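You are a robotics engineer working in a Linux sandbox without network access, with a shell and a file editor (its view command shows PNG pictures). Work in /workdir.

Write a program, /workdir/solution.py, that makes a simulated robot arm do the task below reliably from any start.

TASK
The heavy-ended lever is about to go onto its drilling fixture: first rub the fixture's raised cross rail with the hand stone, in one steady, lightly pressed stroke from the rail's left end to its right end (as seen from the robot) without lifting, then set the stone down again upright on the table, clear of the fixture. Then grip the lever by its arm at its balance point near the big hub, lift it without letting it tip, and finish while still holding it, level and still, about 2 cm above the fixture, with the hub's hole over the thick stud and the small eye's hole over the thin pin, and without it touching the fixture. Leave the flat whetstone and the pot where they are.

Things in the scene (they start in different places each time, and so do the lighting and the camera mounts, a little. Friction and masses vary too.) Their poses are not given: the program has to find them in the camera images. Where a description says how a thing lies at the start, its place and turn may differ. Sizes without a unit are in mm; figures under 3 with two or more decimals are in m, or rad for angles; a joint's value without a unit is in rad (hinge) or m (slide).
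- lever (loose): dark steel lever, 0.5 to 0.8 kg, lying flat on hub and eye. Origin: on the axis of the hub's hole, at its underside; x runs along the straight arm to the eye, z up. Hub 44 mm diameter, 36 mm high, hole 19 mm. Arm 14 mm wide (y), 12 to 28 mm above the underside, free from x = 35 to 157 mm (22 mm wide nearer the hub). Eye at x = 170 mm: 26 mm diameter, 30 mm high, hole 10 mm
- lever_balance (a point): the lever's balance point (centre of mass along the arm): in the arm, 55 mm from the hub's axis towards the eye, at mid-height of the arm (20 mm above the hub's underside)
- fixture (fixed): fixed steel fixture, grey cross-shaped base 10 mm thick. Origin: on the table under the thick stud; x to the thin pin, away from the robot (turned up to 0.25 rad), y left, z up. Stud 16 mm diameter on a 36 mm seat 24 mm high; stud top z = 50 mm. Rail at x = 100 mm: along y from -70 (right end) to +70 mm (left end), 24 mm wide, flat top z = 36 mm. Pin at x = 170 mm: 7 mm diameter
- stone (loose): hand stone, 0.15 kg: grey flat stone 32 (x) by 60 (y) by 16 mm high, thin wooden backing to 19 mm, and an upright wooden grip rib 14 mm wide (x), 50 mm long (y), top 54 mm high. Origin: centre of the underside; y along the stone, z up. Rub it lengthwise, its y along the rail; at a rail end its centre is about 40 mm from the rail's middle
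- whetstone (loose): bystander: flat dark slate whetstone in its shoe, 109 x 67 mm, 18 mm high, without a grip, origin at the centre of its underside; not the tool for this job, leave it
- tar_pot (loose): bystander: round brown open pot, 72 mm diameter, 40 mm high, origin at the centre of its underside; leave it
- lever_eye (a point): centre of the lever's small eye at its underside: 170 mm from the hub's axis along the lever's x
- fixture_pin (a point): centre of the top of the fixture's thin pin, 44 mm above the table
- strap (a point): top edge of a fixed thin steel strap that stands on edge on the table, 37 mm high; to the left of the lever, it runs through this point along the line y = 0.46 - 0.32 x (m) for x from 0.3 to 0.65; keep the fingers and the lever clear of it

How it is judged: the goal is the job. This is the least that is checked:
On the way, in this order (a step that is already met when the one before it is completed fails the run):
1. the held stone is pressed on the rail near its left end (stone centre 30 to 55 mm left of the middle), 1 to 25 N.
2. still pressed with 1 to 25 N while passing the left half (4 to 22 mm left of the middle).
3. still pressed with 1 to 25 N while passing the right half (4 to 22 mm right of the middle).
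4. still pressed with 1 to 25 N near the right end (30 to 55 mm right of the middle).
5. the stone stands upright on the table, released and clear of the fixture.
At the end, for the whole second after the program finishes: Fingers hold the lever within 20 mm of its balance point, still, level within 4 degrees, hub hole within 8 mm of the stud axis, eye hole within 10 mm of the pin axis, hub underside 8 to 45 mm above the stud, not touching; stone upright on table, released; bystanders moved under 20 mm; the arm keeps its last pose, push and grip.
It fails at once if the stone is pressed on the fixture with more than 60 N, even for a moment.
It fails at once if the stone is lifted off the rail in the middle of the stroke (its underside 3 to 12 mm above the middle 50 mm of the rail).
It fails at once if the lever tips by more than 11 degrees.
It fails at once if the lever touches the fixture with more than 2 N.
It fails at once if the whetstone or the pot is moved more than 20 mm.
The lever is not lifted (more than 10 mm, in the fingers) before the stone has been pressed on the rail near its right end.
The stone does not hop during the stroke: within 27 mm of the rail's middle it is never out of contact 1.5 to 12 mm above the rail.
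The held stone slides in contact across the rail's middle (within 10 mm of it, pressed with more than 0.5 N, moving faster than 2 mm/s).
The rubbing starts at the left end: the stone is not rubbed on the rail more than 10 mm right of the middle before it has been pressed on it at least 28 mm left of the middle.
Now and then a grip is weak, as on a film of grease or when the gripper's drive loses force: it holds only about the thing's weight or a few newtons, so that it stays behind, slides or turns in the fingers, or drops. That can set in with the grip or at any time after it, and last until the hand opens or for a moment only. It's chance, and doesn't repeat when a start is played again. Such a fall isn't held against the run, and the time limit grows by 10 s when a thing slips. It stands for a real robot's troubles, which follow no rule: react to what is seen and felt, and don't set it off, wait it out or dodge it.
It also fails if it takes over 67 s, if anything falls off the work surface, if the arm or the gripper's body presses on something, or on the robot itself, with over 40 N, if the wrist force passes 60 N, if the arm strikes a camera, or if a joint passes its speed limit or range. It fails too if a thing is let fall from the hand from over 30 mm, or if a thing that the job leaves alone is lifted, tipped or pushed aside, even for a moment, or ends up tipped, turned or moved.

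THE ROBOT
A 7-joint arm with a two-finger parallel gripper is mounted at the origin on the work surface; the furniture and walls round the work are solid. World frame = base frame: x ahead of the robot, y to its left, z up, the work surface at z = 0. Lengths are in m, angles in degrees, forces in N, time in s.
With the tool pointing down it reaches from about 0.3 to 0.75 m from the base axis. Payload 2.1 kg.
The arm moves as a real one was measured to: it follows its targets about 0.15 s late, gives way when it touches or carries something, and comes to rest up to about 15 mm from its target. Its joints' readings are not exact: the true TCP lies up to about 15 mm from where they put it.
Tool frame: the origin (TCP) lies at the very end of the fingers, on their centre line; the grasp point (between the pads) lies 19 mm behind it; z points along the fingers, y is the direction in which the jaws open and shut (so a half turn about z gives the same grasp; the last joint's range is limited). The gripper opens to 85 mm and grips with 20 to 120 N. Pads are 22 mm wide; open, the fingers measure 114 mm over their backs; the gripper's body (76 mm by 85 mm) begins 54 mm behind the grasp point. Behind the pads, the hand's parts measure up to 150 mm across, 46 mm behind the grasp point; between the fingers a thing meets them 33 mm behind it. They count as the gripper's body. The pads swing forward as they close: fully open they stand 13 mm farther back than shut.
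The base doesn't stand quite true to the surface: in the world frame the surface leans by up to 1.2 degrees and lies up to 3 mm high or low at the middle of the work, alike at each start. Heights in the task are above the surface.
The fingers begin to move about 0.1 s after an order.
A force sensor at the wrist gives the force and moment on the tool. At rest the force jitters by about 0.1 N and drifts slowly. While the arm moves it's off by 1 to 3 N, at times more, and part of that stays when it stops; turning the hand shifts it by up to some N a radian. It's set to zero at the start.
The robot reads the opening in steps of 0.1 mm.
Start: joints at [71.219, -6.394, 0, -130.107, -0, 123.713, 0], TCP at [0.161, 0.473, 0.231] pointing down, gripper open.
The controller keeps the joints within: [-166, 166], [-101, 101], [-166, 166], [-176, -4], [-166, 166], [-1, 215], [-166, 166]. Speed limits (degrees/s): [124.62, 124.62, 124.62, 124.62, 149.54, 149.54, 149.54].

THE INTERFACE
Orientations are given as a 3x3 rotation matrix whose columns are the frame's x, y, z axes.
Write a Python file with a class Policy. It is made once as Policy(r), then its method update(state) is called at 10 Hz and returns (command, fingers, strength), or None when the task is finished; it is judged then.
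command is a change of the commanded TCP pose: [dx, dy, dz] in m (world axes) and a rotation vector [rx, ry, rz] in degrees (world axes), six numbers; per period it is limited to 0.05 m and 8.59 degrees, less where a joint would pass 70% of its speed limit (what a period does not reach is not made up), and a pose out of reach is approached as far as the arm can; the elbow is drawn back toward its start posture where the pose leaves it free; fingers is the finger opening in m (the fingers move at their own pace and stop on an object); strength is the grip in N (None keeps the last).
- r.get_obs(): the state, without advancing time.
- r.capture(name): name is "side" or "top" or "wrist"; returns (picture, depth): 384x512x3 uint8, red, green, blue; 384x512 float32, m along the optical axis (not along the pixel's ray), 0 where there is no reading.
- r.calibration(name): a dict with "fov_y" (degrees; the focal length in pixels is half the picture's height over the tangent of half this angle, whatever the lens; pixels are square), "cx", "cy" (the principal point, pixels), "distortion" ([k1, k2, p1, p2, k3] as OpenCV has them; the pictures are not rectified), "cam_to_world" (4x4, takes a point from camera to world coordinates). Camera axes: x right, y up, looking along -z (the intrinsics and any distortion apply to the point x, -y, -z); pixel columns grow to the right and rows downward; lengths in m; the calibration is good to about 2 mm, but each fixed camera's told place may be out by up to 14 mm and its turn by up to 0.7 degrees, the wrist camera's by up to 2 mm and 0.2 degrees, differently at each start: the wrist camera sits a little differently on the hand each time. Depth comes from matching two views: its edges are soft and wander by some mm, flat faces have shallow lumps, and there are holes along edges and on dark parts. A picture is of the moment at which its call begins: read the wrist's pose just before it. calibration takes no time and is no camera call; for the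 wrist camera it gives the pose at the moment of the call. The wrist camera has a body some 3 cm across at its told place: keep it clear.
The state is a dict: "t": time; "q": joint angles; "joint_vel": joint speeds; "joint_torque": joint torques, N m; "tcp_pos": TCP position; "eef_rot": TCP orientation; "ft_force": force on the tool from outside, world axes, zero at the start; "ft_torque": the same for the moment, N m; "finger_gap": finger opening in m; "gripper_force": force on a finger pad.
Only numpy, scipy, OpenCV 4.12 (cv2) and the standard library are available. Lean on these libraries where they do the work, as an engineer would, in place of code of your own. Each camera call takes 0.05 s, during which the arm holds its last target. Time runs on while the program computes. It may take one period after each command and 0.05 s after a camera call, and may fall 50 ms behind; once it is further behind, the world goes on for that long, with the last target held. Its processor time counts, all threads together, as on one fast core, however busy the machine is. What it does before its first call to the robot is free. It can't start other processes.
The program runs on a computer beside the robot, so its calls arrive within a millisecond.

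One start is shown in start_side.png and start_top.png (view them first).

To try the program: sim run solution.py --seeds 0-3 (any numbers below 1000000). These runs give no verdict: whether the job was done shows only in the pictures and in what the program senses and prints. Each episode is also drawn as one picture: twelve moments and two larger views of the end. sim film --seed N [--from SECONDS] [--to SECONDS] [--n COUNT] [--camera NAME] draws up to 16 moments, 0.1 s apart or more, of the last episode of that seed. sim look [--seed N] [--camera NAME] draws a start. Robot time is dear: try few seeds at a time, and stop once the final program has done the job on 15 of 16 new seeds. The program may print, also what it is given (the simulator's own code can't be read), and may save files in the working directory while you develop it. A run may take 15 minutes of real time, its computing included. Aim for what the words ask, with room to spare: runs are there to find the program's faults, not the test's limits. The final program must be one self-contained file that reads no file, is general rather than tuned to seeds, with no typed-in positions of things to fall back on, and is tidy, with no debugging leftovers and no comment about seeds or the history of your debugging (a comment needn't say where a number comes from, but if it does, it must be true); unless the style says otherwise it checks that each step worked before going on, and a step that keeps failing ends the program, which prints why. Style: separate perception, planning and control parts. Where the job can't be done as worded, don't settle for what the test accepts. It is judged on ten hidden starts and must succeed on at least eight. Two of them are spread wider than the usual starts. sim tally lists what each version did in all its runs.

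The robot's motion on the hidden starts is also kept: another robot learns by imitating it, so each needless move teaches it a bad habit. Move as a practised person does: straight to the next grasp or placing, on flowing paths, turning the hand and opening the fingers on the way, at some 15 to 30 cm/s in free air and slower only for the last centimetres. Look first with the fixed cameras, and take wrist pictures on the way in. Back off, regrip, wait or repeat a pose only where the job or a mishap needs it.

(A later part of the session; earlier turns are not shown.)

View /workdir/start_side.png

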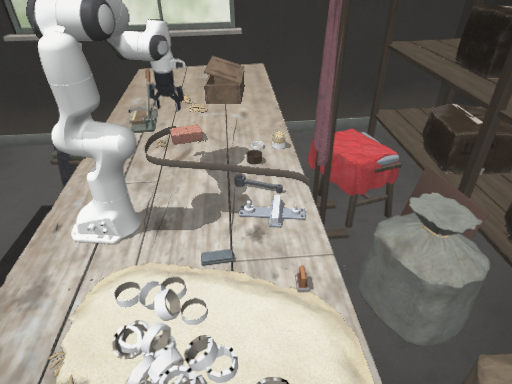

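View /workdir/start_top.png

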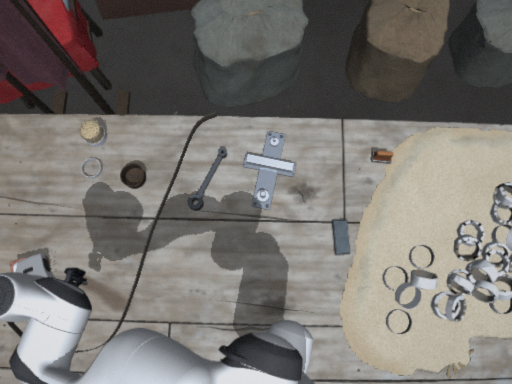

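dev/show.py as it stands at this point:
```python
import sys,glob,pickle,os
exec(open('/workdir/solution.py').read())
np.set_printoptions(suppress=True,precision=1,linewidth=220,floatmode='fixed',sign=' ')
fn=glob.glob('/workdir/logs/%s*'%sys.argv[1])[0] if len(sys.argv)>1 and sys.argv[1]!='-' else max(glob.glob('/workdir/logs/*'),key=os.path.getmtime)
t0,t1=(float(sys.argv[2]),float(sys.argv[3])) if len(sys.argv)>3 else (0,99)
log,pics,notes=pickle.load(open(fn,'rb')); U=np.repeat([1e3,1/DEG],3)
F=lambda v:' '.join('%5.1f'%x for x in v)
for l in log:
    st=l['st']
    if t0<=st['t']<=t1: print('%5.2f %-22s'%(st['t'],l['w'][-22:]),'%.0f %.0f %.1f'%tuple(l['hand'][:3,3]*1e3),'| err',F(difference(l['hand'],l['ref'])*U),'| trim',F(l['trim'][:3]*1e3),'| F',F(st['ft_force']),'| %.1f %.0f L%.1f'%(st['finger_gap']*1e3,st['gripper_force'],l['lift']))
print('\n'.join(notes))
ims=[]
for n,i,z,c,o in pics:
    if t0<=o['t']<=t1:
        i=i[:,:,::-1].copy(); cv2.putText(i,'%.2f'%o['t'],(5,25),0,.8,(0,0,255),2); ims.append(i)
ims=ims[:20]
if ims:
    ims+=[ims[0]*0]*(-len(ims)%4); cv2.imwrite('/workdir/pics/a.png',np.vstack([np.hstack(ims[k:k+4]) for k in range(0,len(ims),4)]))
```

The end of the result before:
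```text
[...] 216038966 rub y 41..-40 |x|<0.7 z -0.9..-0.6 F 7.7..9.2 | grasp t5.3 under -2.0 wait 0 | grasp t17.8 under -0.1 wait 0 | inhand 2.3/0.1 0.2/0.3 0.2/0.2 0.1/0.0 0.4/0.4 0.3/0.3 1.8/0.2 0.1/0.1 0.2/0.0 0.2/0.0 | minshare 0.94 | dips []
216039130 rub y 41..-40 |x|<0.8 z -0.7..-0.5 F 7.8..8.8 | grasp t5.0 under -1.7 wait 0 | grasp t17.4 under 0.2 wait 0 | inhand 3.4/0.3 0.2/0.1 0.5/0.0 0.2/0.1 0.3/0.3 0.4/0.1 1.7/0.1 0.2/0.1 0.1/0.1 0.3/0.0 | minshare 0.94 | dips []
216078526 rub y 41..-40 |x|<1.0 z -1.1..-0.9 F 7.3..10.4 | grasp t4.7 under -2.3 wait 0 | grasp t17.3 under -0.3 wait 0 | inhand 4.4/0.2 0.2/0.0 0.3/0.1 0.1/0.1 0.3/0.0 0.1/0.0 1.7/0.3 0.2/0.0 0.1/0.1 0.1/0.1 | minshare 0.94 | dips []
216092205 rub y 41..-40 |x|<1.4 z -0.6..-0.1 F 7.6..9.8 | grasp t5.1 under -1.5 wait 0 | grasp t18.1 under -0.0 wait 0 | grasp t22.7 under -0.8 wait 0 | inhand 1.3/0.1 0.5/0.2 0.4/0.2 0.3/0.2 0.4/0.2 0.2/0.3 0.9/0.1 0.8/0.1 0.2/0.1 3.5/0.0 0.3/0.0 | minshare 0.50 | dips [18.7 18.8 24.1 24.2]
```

```bash
cd /workdir; python3 dev/show.py 216019282 4 7.5 | cut -c1-160 | grep -v "^[0-9]\{2\}\.\|^[89]\.";  cp pics/a.png pics/b.png; python3 dev/show.py 216092205 18 27 | cut -c1-160 | awk '$1<19.3||$1>23||/fit/' | tail -70
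```

View /workdir/pics/b.png

View /workdir/pics/a.png

```text
 4.06 attempt/rub_rail/pick  506 -305 89.2 | err  -3.7   1.5  -4.2  -0.6   0.6   0.3 | trim   1.2  -0.6   0.0 | F   0.3  -0.9  -0.8 | 38.0 0 L0.0
 4.16 attempt/rub_rail/pick  510 -307 88.2 | err  -0.7   1.5  -3.9  -0.0   0.4   0.4 | trim   1.3  -0.7   0.1 | F   0.5  -0.4   0.4 | 38.0 0 L0.0
 4.26 attempt/rub_rail/pick  511 -313 82.7 | err   0.3   1.7  -2.1   0.9   0.0  -0.3 | trim   1.3  -0.7   0.2 | F  -0.1  -0.7   1.4 | 38.0 0 L0.0
 4.41 attempt/rub_rail/pick  511 -315 74.2 | err  -0.1   2.2  -0.4   1.2  -0.0  -0.7 | trim   1.3  -0.7   0.2 | F  -0.2  -1.6   0.5 | 38.0 0 L0.0
 4.51 attempt/rub_rail/pick  511 -315 63.2 | err  -0.2   2.7   1.8   1.1   0.1  -0.5 | trim   1.3  -0.8   0.1 | F  -0.5  -1.7   0.7 | 38.0 0 L0.0
 4.61 attempt/rub_rail/pick  510 -315 49.5 | err  -0.5   2.9   0.2   1.0   0.2  -0.3 | trim   1.3  -1.0   0.1 | F   0.6  -1.9  -1.0 | 38.0 0 L0.0
 4.71 attempt/rub_rail/pick  510 -316 38.8 | err  -0.3   2.1  -2.0   0.8   0.2  -0.3 | trim   1.3  -1.2   0.3 | F   0.3  -1.4  -1.5 | 38.0 0 L0.0
 4.81 attempt/rub_rail/pick  510 -317 33.2 | err  -0.0   1.5  -3.1   0.8   0.1  -0.3 | trim   1.3  -1.5   0.8 | F   0.2  -1.1  -0.7 | 38.0 0 L0.0
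 4.91 ail/pick/close_fingers 509 -319 32.2 | err  -0.6  -0.5  -2.9   0.4   0.3   0.3 | trim   1.4  -1.4   1.2 | F   0.0  -0.9   0.1 | 38.0 0 L0.0
 5.01 ail/pick/close_fingers 508 -321 32.6 | err  -1.7  -2.5  -2.5  -0.1   0.6   0.6 | trim   1.7  -1.0   1.6 | F  -0.5  -1.6  -0.2 | 38.0 0 L0.0
 5.11 ail/pick/close_fingers 509 -321 33.5 | err  -1.1  -2.2  -1.5  -0.3   0.7   0.5 | trim   1.9  -0.6   1.9 | F   0.0  -1.6  -0.4 | 24.7 0 L0.0
 5.21 er/let_go/open_fingers 512 -318 34.5 | err   2.2   0.7  -0.6   0.2   0.1   0.1 | trim   1.5  -0.7   2.0 | F  -0.2  -1.0  -0.7 | 13.0 78 L0.0
 5.36 er/let_go/open_fingers 512 -318 34.3 | err   2.4   1.1  -0.8   0.6  -0.3  -0.0 | trim   1.2  -0.9   2.1 | F   0.6  -1.0  -1.2 | 13.0 78 L0.0
 5.46 empt/recover/run_until 509 -321 34.6 | err  -0.4  -2.2  -0.5   0.2   0.1   0.3 | trim   1.2  -0.6   2.2 | F  -0.0  -1.7  -0.4 | 26.2 0 L0.0
 5.61 empt/recover/run_until 509 -321 34.9 | err  -1.1  -2.6  -0.2  -0.2   0.5   0.2 | trim   1.3  -0.4   2.2 | F  -0.2  -0.9  -0.0 | 37.9 0 L0.0
 5.71 empt/recover/run_until 510 -320 36.4 | err  -0.1  -1.9  -0.2  -0.4   0.5   0.2 | trim   1.3  -0.4   2.2 | F   0.3  -0.9  -0.7 | 38.0 0 L0.0
 5.81 empt/recover/run_until 512 -321 42.0 | err   2.4  -2.0  -1.0  -0.6   0.2   0.2 | trim   1.3  -0.3   2.2 | F   0.2  -1.1  -1.6 | 38.0 0 L0.0
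 5.91 empt/recover/run_until 513 -322 53.8 | err   3.2  -2.9  -2.1  -0.8   0.1   0.2 | trim   1.2  -0.3   2.2 | F  -0.0  -0.0  -1.3 | 38.0 0 L0.0
 6.01 empt/recover/run_until 513 -322 71.7 | err   3.3  -3.6  -2.4  -0.8  -0.0   0.2 | trim   1.2  -0.3   2.2 | F  -0.6  -0.2  -0.1 | 38.0 0 L0.0
 6.11 empt/recover/run_until 513 -322 92.2 | err   3.1  -3.0  -1.9  -0.7  -0.2   0.2 | trim   1.2  -0.3   2.2 | F  -0.4  -2.0  -0.4 | 38.0 0 L0.0
 6.21 empt/recover/run_until 512 -320 112.5 | err   2.2  -1.7  -1.6  -0.6  -0.3   0.2 | trim   1.2  -0.2   2.2 | F  -0.8  -1.7  -1.0 | 38.0 0 L0.0
 6.31 empt/recover/run_until 512 -320 132.7 | err   2.0  -1.0  -1.4  -0.5  -0.4   0.2 | trim   1.1  -0.2   2.3 | F   0.3  -1.8  -1.3 | 38.0 0 L0.0
 6.41 empt/recover/run_until 513 -320 151.8 | err   2.8  -1.1  -0.9  -0.4  -0.4   0.2 | trim   1.0  -0.2   2.3 | F   0.3  -1.4   0.5 | 38.0 0 L0.0
 6.51 empt/recover/run_until 512 -319 165.6 | err   2.3  -0.6  -0.9  -0.3  -0.3   0.2 | trim   0.9  -0.2   2.4 | F   0.7  -1.4   1.1 | 38.0 0 L0.0
 6.61 empt/recover/run_until 510 -317 172.4 | err   1.3  -0.0  -1.4  -0.1  -0.2   0.2 | trim   0.8  -0.2   2.4 | F  -0.6  -1.5   0.8 | 38.0 0 L0.0
 6.71 empt/recover/run_until 509 -311 174.4 | err   1.6   0.1  -1.4   0.0   0.1   0.1 | trim   0.8  -0.2   2.5 | F   0.8  -2.2   0.8 | 38.0 0 L0.0
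 6.81 empt/recover/run_until 508 -303 174.0 | err   2.7   0.2  -1.8   0.1   0.3   0.2 | trim   0.7  -0.2   2.5 | F   0.1  -1.4   0.2 | 38.0 0 L0.0
 6.91 empt/recover/run_until 507 -293 174.3 | err   4.6  -0.7  -1.5   0.0   0.2   0.2 | trim   0.6  -0.1   2.6 | F  -0.0  -1.0   0.0 | 38.0 0 L0.0
 7.01 empt/recover/run_until 505 -285 174.9 | err   5.4  -2.0  -0.8  -0.1   0.0   0.2 | trim   0.2  -0.0   2.6 | F   0.2  -0.6  -0.4 | 38.0 0 L0.0
 7.11 empt/recover/run_until 502 -279 175.7 | err   4.8  -2.7  -0.1  -0.2  -0.1   0.2 | trim  -0.3   0.3   2.6 | F  -0.0  -0.8  -0.6 | 38.0 0 L0.0
 7.21 empt/recover/run_until 497 -272 176.6 | err   0.8  -0.4   0.9   0.1  -0.2   0.0 | trim  -0.5   0.4   2.5 | F   0.2  -1.2  -0.3 | 38.0 0 L0.0
0.00 fit fixture [473.2, -114.9, -1.3, 0.2, -0.8, -10.2] share 0.99 moved [1.3, -1.5, 0.0, -0.0, 0.0, -0.2]
0.00 fit lever [391.2, 221.4, -1.5, 0.3, -0.8, -22.5] share 1.00 moved [2.1, -2.7, 0.0, 0.0, 0.0, 1.5]
0.00 fit stone [510.3, -305.5, -1.3, 0.1, -0.8, 11.4] share 0.96 moved [1.9, -2.1, 0.0, -0.0, 0.0, -3.6]
3.81 fit stone [512.2, -318.4, 11.1, -1.7, -0.9, 17.1] share 0.86 moved [-2.2, -0.5, 0.0, 0.0, 0.0, -2.3]
4.26 fit stone [510.2, -319.3, 11.1, -1.8, -0.9, 17.2] share 0.86 moved [-2.2, -0.1, -0.0, 0.0, -0.0, -3.9]
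5.21 fit stone INHAND share 0.76 moved [-1.5, 2.2, 0.9, -0.2, -0.0, -0.0]
5.21 fit stone INHAND share 0.42 moved [-3.0, -5.4, -1.0, 1.0, 0.0, 0.0]
5.46 fit fixture [464.7, -128.9, 5.2, -1.7, -1.0, -7.1] share 0.95 moved [0.0, 3.8, 0.0, 0.0, 0.0, -0.8]
5.46 fit stone [511.6, -316.2, 10.7, -2.1, -1.1, 15.8] share 0.82 moved [1.2, 3.3, 0.4, -0.3, -0.4, -1.6]
5.46 fit stone [511.6, -316.2, 10.7, -2.0, -1.2, 16.7] share 0.81 moved [1.1, 3.2, -1.0, -0.3, -0.5, -0.7]
7.21 fit fixture [471.5, -130.9, 4.8, -1.6, -1.4, -8.1] share 0.96 moved [-1.5, -0.5, 0.0, 0.0, 0.0, 2.1]
7.21 fit stone [509.5, -336.8, 16.0, -13.7, 5.4, 1.2] share 0.47 moved [-6.9, -15.9, 4.1, -10.8, 8.4, -15.9]
7.21 fit stone [509.4, -341.3, 17.1, -15.9, 5.8, -0.1] share 0.47 moved [-0.3, -4.6, 0.0, -2.2, 0.6, -1.3]
7.21 fit stone [509.6, -336.6, 15.9, -13.6, 5.3, 1.3] share 0.47 moved [-6.9, -15.7, -8.0, -10.7, 8.4, -15.8]
7.21 fit stone [509.3, -341.2, 17.1, -15.9, 5.8, -0.0] share 0.47 moved [-0.4, -4.8, 0.0, -2.3, 0.6, -1.4]
7.21 fit stone [509.0, -321.0, 24.8, 7.9, 1.0, 16.7] share 0.35 moved [-4.6, -4.2, -10.6, 10.0, -0.2, -9.7]
7.21 fit stone [508.2, -324.8, 23.5, 8.1, 3.3, 11.5] share 0.35 moved [-1.9, -3.6, -0.9, 0.5, 1.9, -5.3]
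7.21 fit fixture [471.8, -130.5, 4.8, -1.6, -1.4, -8.2] share 0.97 moved [-1.3, -0.0, 0.0, 0.0, -0.0, 2.0]
7.21 fit stone [512.1, -320.8, 11.3, -2.7, 0.3, 15.8] share 0.82 moved [0.2, -1.2, 0.9, -0.7, 1.0, -1.6]
7.21 fit stone [512.1, -320.8, 11.3, -2.7, 0.3, 15.8] share 0.82 moved [0.2, -1.2, -0.2, -0.6, 1.5, -1.6]
18.18 ver/pick/close_fingers 514 211 13.0 | err   1.0   1.2  -0.2  -0.0  -0.1  -0.0 | trim   0.8   0.2   1.5 | F   1.4   1.5  -0.0 | 38.0 0 L0.0
18.28 ver/pick/close_fingers 514 211 13.0 | err   1.0   1.2  -0.2  -0.0  -0.1  -0.0 | trim   0.7  -0.0   1.5 | F   1.2   1.7   0.1 | 24.7 0 L0.0
18.38 t_lever/lift/run_until 513 211 13.2 | err   0.6   0.7   0.1  -0.0  -0.1  -0.1 | trim   0.6  -0.1   1.5 | F   2.2   2.5  -4.5 | 11.8 99 L6.4
18.53 t_lever/lift/run_until 513 211 13.2 | err   0.6   0.7   0.1  -0.0  -0.1  -0.1 | trim   0.5  -0.2   1.5 | F   2.1   2.2  -2.5 | 11.8 100 L6.4
18.63 t_lever/lift/run_until 514 211 14.0 | err   1.0   0.9  -0.5  -0.0  -0.1  -0.1 | trim   0.5  -0.2   1.5 | F   0.6   1.1  -6.9 | 11.8 98 L6.4
18.73 t_lever/lift/run_until 516 211 18.3 | err   2.6   1.4  -1.6   0.1  -0.4  -0.1 | trim   0.4  -0.3   1.5 | F   0.7   1.5  -6.1 | 11.8 85 L6.4
18.83 t_lever/lift/run_until 517 211 28.4 | err   4.1   1.5  -1.9   0.1  -0.6  -0.1 | trim   0.4  -0.3   1.6 | F   1.2   2.1  -5.1 | 11.6 66 L6.4
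18.93 er/let_go/open_fingers 517 210 43.1 | err   4.2   0.1  -0.8  -0.0  -0.4  -0.2 | trim   0.3  -0.3   1.6 | F   0.6   0.0  -0.5 | 1.0 0 L0.0
19.03 er/let_go/open_fingers 520 211 62.0 | err   7.3   1.0   4.0   0.1  -1.0  -0.2 | trim   0.0  -0.3   1.5 | F   1.8   1.2   1.1 | 0.0 0 L0.0
19.13 er/let_go/open_fingers 519 210 75.6 | err   6.0   0.4   4.6   0.1  -0.9  -0.2 | trim  -0.4  -0.3   1.2 | F   1.1   1.7   1.5 | 13.4 0 L0.0
19.23 empt/recover/run_until 516 209 81.0 | err   3.0  -0.6   0.9  -0.1  -0.6  -0.2 | trim  -0.7  -0.3   1.1 | F   0.9   1.5   0.8 | 28.3 0 L0.0
23.02 t_lever/lift/run_until 527 227 12.7 | err  -0.3   0.5  -0.8   0.1   0.1   0.1 | trim  -0.0   0.2   1.6 | F   2.3   1.9  -4.1 | 11.9 99 L6.4
23.17 t_lever/lift/run_until 527 227 12.7 | err  -0.3   0.5  -0.7   0.1   0.1   0.1 | trim   0.0   0.2   1.6 | F   1.5   1.7  -2.8 | 11.9 99 L6.4
23.27 t_lever/lift/run_until 528 228 13.4 | err   0.0   0.7  -1.3   0.1   0.0   0.1 | trim   0.0   0.2   1.7 | F   1.0   1.7  -7.3 | 11.9 99 L6.4
23.37 t_lever/lift/run_until 529 228 17.6 | err   1.7   1.4  -2.6   0.2  -0.2   0.1 | trim  -0.0   0.1   1.8 | F   1.7   1.8  -7.8 | 11.9 99 L6.4
23.47 t_lever/lift/run_until 531 229 27.2 | err   3.3   1.7  -3.4   0.3  -0.4   0.0 | trim  -0.1   0.1   1.8 | F   1.4   2.0  -7.9 | 11.9 99 L6.4
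23.57 resent_lever/run_until 532 228 48.6 | err   4.7   1.4  -2.6   0.2  -0.6  -0.1 | trim  -0.2   0.0   1.9 | F   2.3   2.3  -7.5 | 11.9 99 L6.4
23.72 resent_lever/run_until 533 228 62.5 | err   4.9   0.9  -2.5   0.1  -0.6  -0.1 | trim  -0.4   0.0   2.0 | F   1.4   0.9  -5.9 | 11.9 99 L6.4
23.82 resent_lever/run_until 532 227 72.5 | err   4.2   1.1  -3.7   0.0  -0.5  -0.0 | trim  -0.5  -0.0   2.1 | F   1.0   1.9  -6.2 | 11.9 99 L6.4
23.92 resent_lever/run_until 530 224 79.6 | err   3.3   2.4  -2.9  -0.0  -0.4   0.2 | trim  -0.5  -0.0   2.1 | F   1.2   3.4  -5.0 | 11.9 99 L6.4
24.02 resent_lever/run_until 528 214 82.5 | err   2.8   2.4  -1.9  -0.0  -0.2   0.3 | trim  -0.6  -0.1   2.1 | F   0.5   3.2  -6.0 | 11.9 99 L6.4
24.12 resent_lever/run_until 526 197 82.8 | err   2.7   0.6  -1.7  -0.2   0.2   0.3 | trim  -0.6  -0.1   2.1 | F  -0.2   2.2  -5.7 | 11.9 94 L6.4
24.22 resent_lever/run_until 525 177 82.6 | err   3.5  -0.9  -1.9  -0.3   0.4   0.1 | trim  -0.6  -0.1   2.1 | F   1.2   1.3  -6.5 | 11.5 104 L6.4
24.32 resent_lever/run_until 523 157 82.6 | err   4.2  -1.2  -1.9  -0.3   0.5  -0.1 | trim  -0.6  -0.0   2.1 | F   0.0   0.4  -6.2 | 11.5 104 L6.4
24.42 resent_lever/run_until 520 138 82.8 | err   4.0  -0.4  -1.6  -0.2   0.5  -0.1 | trim  -0.6  -0.0   2.2 | F   1.0   1.5  -6.8 | 11.5 104 L6.4
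24.52 resent_lever/run_until 517 119 83.0 | err   3.5   0.2  -1.4  -0.2   0.5  -0.1 | trim  -0.6  -0.0   2.2 | F   1.2   1.8  -6.6 | 11.5 104 L6.4
24.62 resent_lever/run_until 513 99 83.2 | err   3.0   0.1  -1.2  -0.2   0.5  -0.1 | trim  -0.6  -0.0   2.2 | F   0.8   1.2  -5.7 | 11.5 104 L6.4
24.72 resent_lever/run_until 510 79 83.5 | err   2.6  -0.3  -1.0  -0.1   0.5  -0.1 | trim  -0.6  -0.0   2.2 | F   0.5   0.8  -5.9 | 11.5 104 L6.4
24.82 lever/settle/run_until 506 49 83.8 | err   2.1  -0.7  -0.7  -0.0   0.4  -0.2 | trim  -0.6  -0.0   2.2 | F  -0.0   2.4  -6.4 | 11.5 104 L6.4
24.97 lever/settle/run_until 503 31 84.0 | err   1.9   1.0  -0.4  -0.0   0.4  -0.6 | trim  -0.7  -0.1   2.2 | F   0.6   0.5  -7.9 | 11.5 104 L6.4
25.07 lever/settle/run_until 501 17 84.5 | err   1.9   4.4  -0.1   0.0   0.3  -0.7 | trim  -0.7  -0.2   2.2 | F  -0.7   1.2  -7.2 | 11.5 104 L6.4
25.17 lever/settle/run_until 499 4 85.3 | err   1.3   2.8   0.0   0.1   0.2  -0.6 | trim  -0.8  -0.4   2.2 | F   0.8   1.5  -7.9 | 11.5 104 L6.4
25.27 lever/settle/run_until 499 -4 86.5 | err   0.6   0.5   0.3   0.1   0.2  -0.6 | trim  -0.9  -0.5   2.1 | F   0.3   0.5  -7.0 | 11.5 104 L6.4
25.37 lever/settle/run_until 499 -7 87.7 | err   0.2  -0.4   0.5   0.0   0.1  -0.4 | trim  -0.9  -0.4   2.1 | F   0.9   0.5  -6.8 | 11.5 104 L6.4
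25.47 t/present_lever/settle 500 -7 88.1 | err  -0.1  -0.6   0.5  -0.0   0.0  -0.2 | trim  -0.9  -0.3   2.0 | F   0.6   1.1  -6.4 | 11.5 104 L6.4
25.57                        499 -7 88.1 | err  -0.2  -0.6   0.5  -0.0   0.0  -0.1 | trim  -0.9  -0.3   2.0 | F   0.9   1.4  -6.8 | 11.5 104 L6.4
0.00 fit fixture [440.0, 14.9, -0.6, -0.1, -1.3, -8.2] share 0.99 moved [-0.1, 0.1, 0.0, -0.0, 0.0, 1.8]
0.00 fit lever [461.8, 255.4, -0.9, 0.2, -1.3, -36.2] share 0.99 moved [-0.8, -0.5, 0.0, 0.0, 0.0, -0.2]
0.00 fit stone [578.6, -324.9, 3.7, -1.2, -0.9, 89.3] share 1.00 moved [-1.0, -2.8, 0.0, 0.0, -0.0, -0.7]
4.03 fit stone [578.9, -342.7, 15.7, -0.7, -2.4, -85.6] share 0.94 moved [2.2, 0.3, 0.0, 0.0, 0.0, -3.0]
4.48 fit stone [577.8, -343.3, 15.3, -0.8, -2.4, -84.2] share 0.97 moved [0.5, -1.2, -0.0, 0.0, 0.0, 1.5]
5.43 fit stone INHAND share 0.96 moved [-0.5, -0.5, 1.1, 0.1, 0.0, -0.0]
5.88 fit stone INHAND share 0.98 moved [-0.5, 0.0, -0.0, 0.2, -0.0, 0.0]
7.53 fit stone INHAND share 0.99 moved [-0.4, 0.0, 0.1, -0.2, -0.0, -0.0]
7.53 fit fixture [443.4, -5.5, 5.9, -1.3, -2.1, -7.2] share 0.97 moved [3.6, 0.0, 0.0, 0.0, -0.0, 1.1]
9.28 fit stone INHAND share 1.00 moved [0.3, 0.1, -0.0, 0.2, -0.0, 0.0]
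11.63 fit stone INHAND share 1.00 moved [-0.4, 0.2, 0.0, 0.2, 0.0, -0.0]
12.68 fit stone INHAND share 0.99 moved [0.2, -0.1, -0.0, -0.3, -0.0, -0.0]
14.63 fit stone [527.6, -178.3, 11.3, -0.3, -1.5, -7.8] share 0.98 moved [0.7, -0.1, 0.0, 0.0, -0.4, 0.2]
16.88 fit lever [467.9, 241.6, 7.3, 0.7, -1.4, -34.4] share 0.97 moved [-0.3, -2.5, -0.0, -0.0, 0.0, 1.7]
17.43 fit lever [467.7, 240.9, 7.1, 0.7, -1.4, -34.4] share 0.98 moved [0.2, -0.7, 0.0, -0.0, -0.0, 0.0]
18.38 fit lever INHAND share 0.99 moved [-0.7, 0.5, 0.0, -0.0, 0.1, -0.0]
19.33 fit fixture [451.3, 3.0, 5.9, 0.3, -1.5, -7.9] share 0.97 moved [-7.4, -4.4, -0.0, -0.0, -0.0, 0.3]
19.33 fit lever [479.8, 244.6, 29.9, -8.2, -14.3, -34.7] share 0.50 moved [5.0, 6.5, -7.0, -4.8, -14.5, -0.1]
19.33 fit lever [481.8, 258.3, 7.6, 1.1, -1.2, -38.6] share 0.95 moved [-1.5, 18.5, -0.1, 0.3, 0.3, -4.0]
20.68 fit fixture [450.6, 0.8, 6.7, 0.1, -1.6, -8.1] share 0.98 moved [3.6, -1.0, 0.0, -0.0, -0.0, 0.1]
20.68 fit lever [482.4, 255.7, 7.3, 0.2, -1.4, -34.3] share 0.95 moved [2.9, -0.9, -0.1, -0.3, 0.1, 0.4]
20.68 fit lever [482.4, 255.6, 7.3, -0.1, -1.3, -34.2] share 0.96 moved [-0.0, -0.1, -0.0, -0.3, -0.0, 0.0]
20.68 fit lever [483.4, 255.9, 22.9, -3.2, -0.5, -34.6] share 0.60 moved [3.9, 0.1, 3.5, -3.7, -0.0, 0.1]
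20.68 fit lever [483.0, 256.3, 22.8, -3.6, -0.5, -34.8] share 0.65 moved [-0.5, 0.1, -0.1, -0.4, -0.1, -0.2]
21.52 fit fixture [451.7, 1.9, 6.1, 0.2, -1.6, -8.2] share 0.98 moved [1.1, -4.3, 0.0, 0.0, -0.0, 0.0]
21.52 fit lever [482.6, 256.7, 7.3, 0.5, -1.5, -34.0] share 0.98 moved [-0.5, 1.0, 0.0, 0.6, 0.0, 0.2]
22.07 fit fixture [451.2, 2.7, 5.7, 0.3, -1.5, -8.4] share 0.99 moved [-11.9, -1.3, -0.0, -0.0, 0.0, -0.2]
22.07 fit lever [482.0, 257.5, 7.3, 0.2, -1.3, -33.8] share 0.98 moved [-0.8, 0.3, -0.0, -0.3, 0.0, 0.2]
23.02 fit lever INHAND share 0.98 moved [0.0, 0.4, 0.7, -0.0, -0.1, 0.0]
23.57 fit lever INHAND share 1.00 moved [-0.0, 0.2, 0.0, -0.0, 0.1, -0.0]
24.82 fit lever INHAND share 0.99 moved [-0.2, -0.4, -3.5, 0.0, -0.0, 0.0]
24.82 fit fixture [447.0, 1.8, 7.6, 0.1, -1.4, -8.2] share 0.97 moved [3.3, 4.0, -0.0, 0.0, -0.0, 0.0]
25.57 fit lever INHAND share 1.00 moved [-0.0, 0.3, 0.0, 0.0, -0.0, 0.0]
25.57 fit fixture [444.8, 1.6, 8.1, 0.0, -1.3, -8.2] share 0.93 moved [-2.2, -0.6, 0.0, 0.0, 0.0, -0.0]
```

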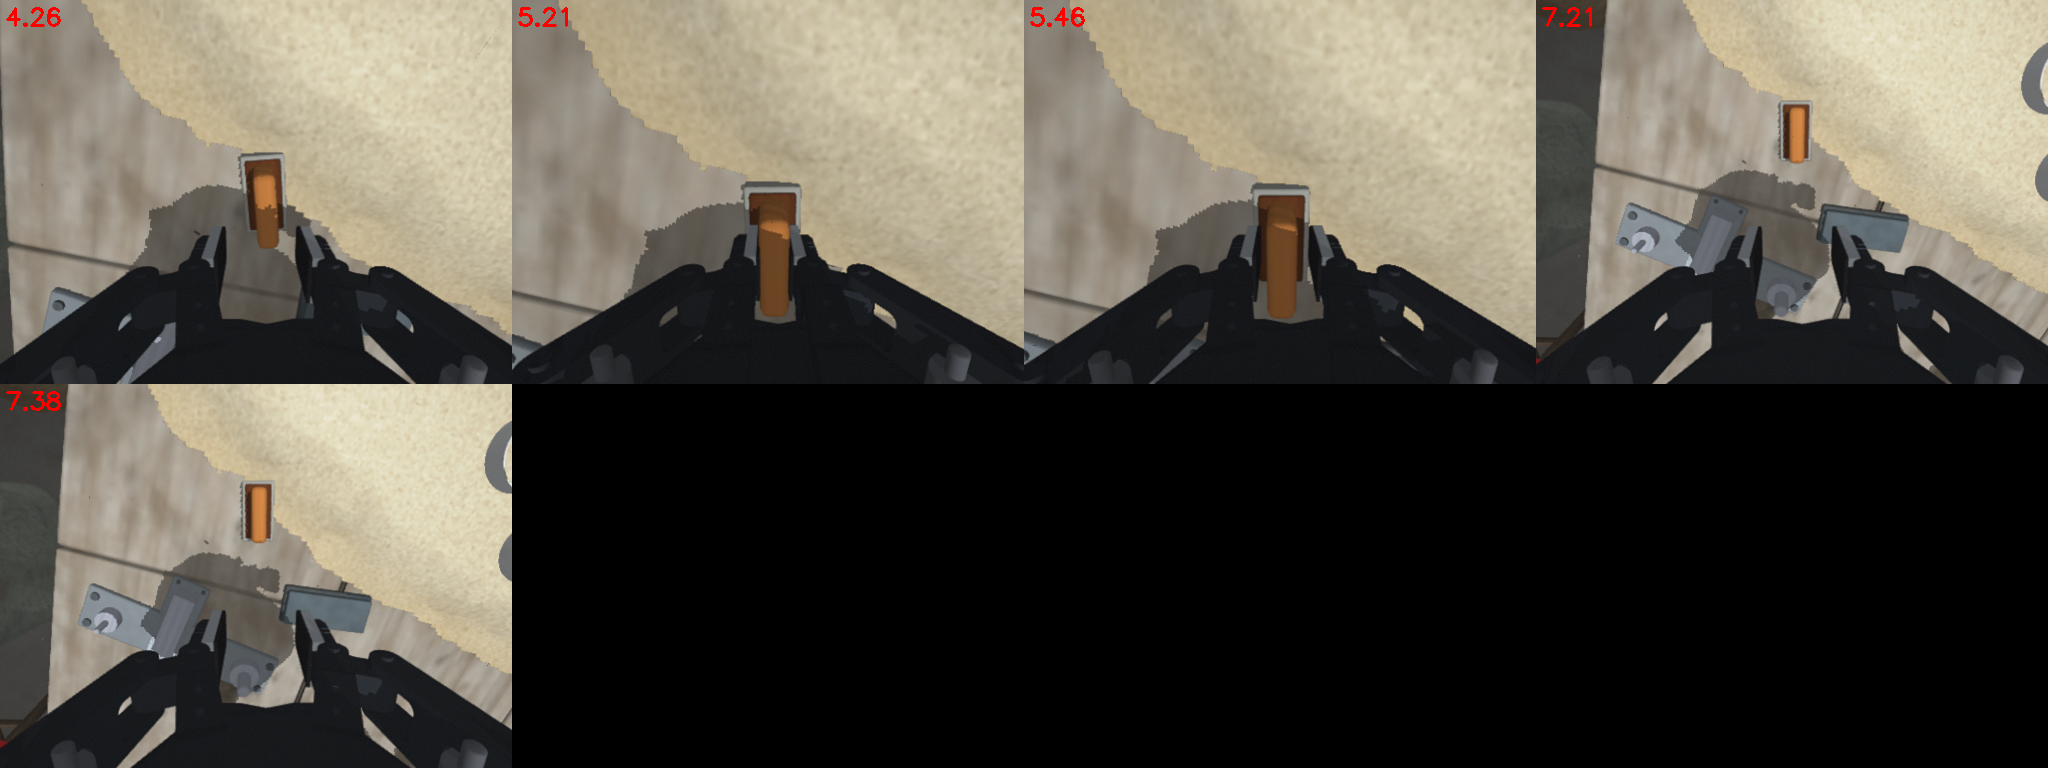

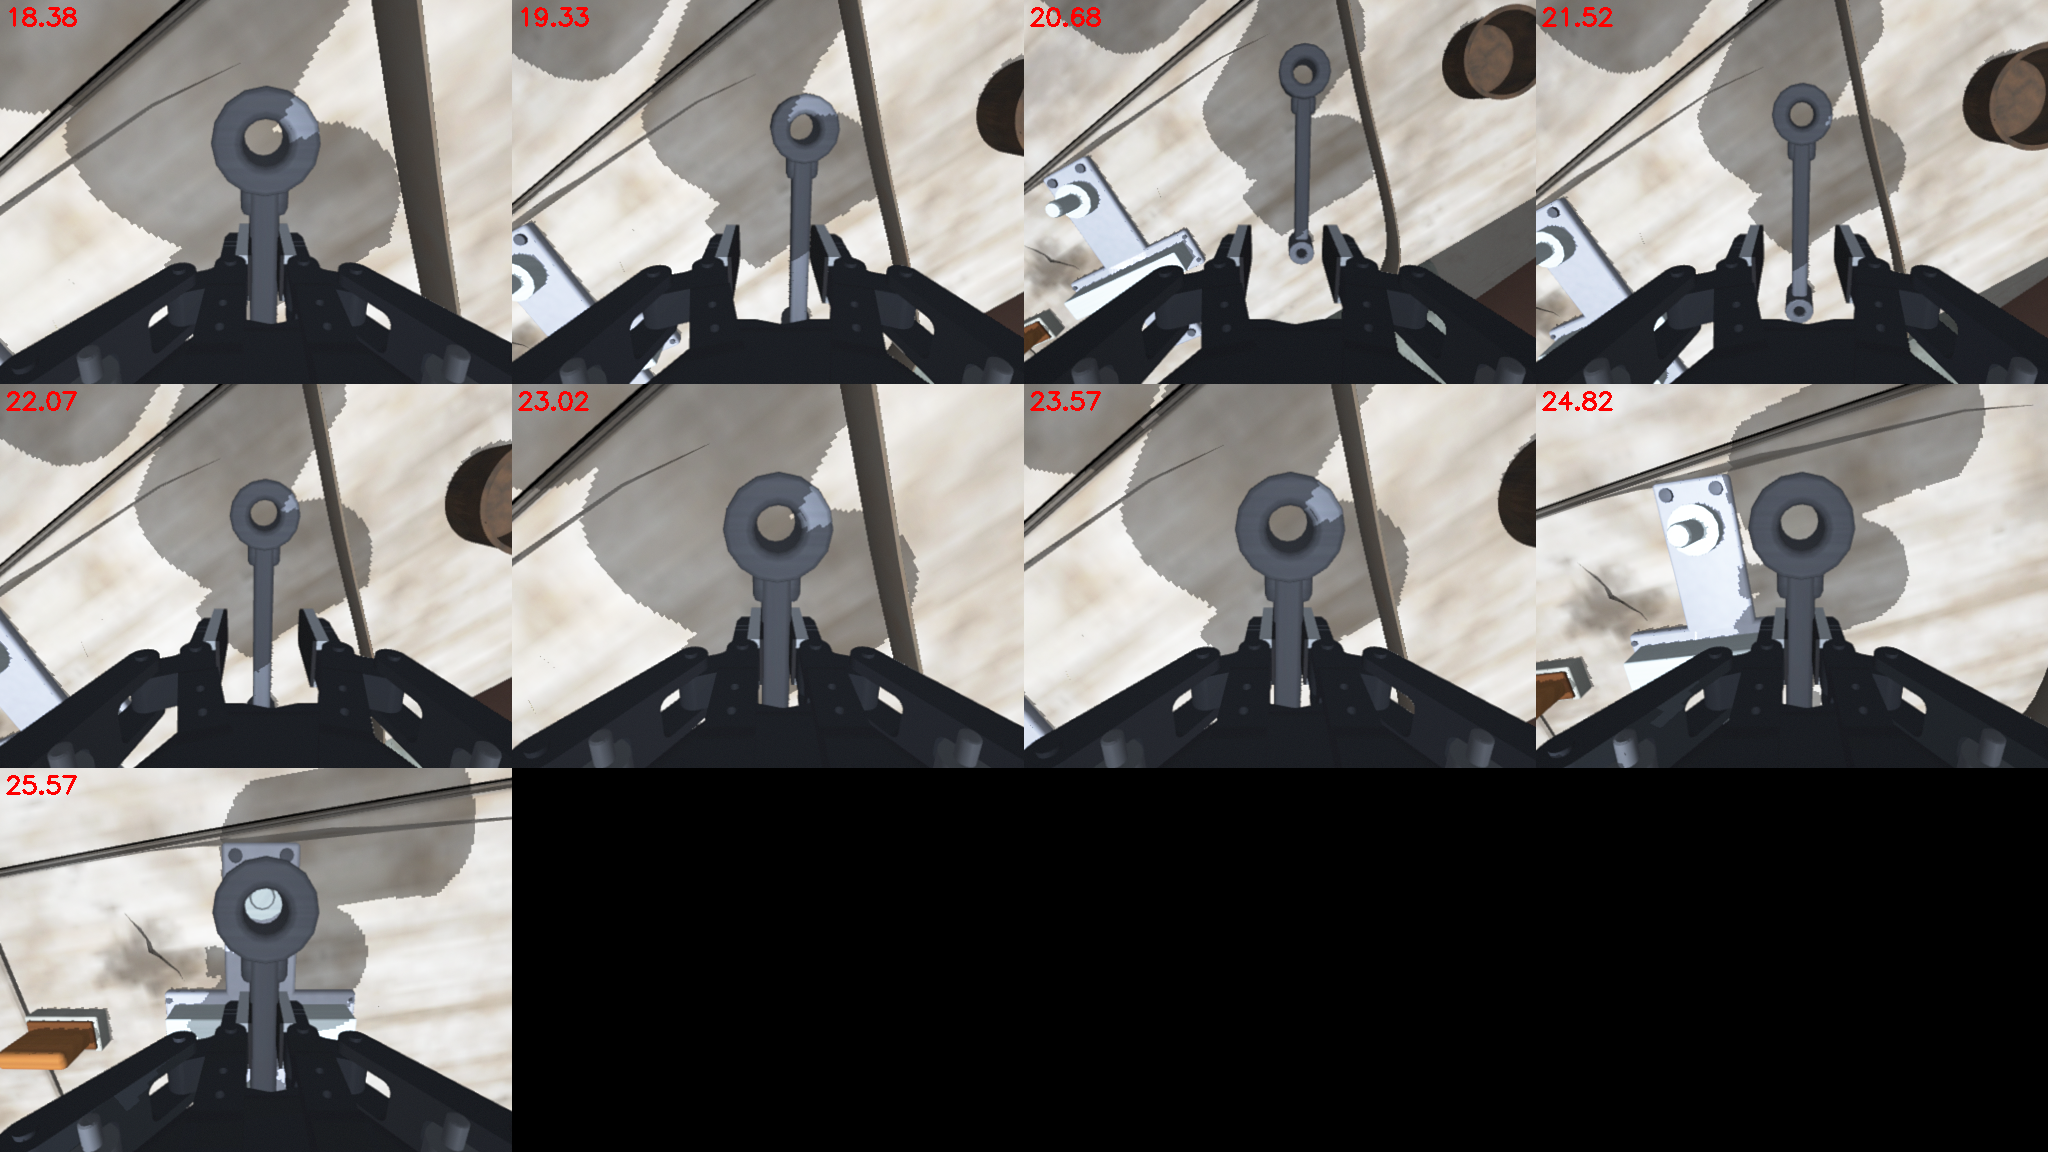

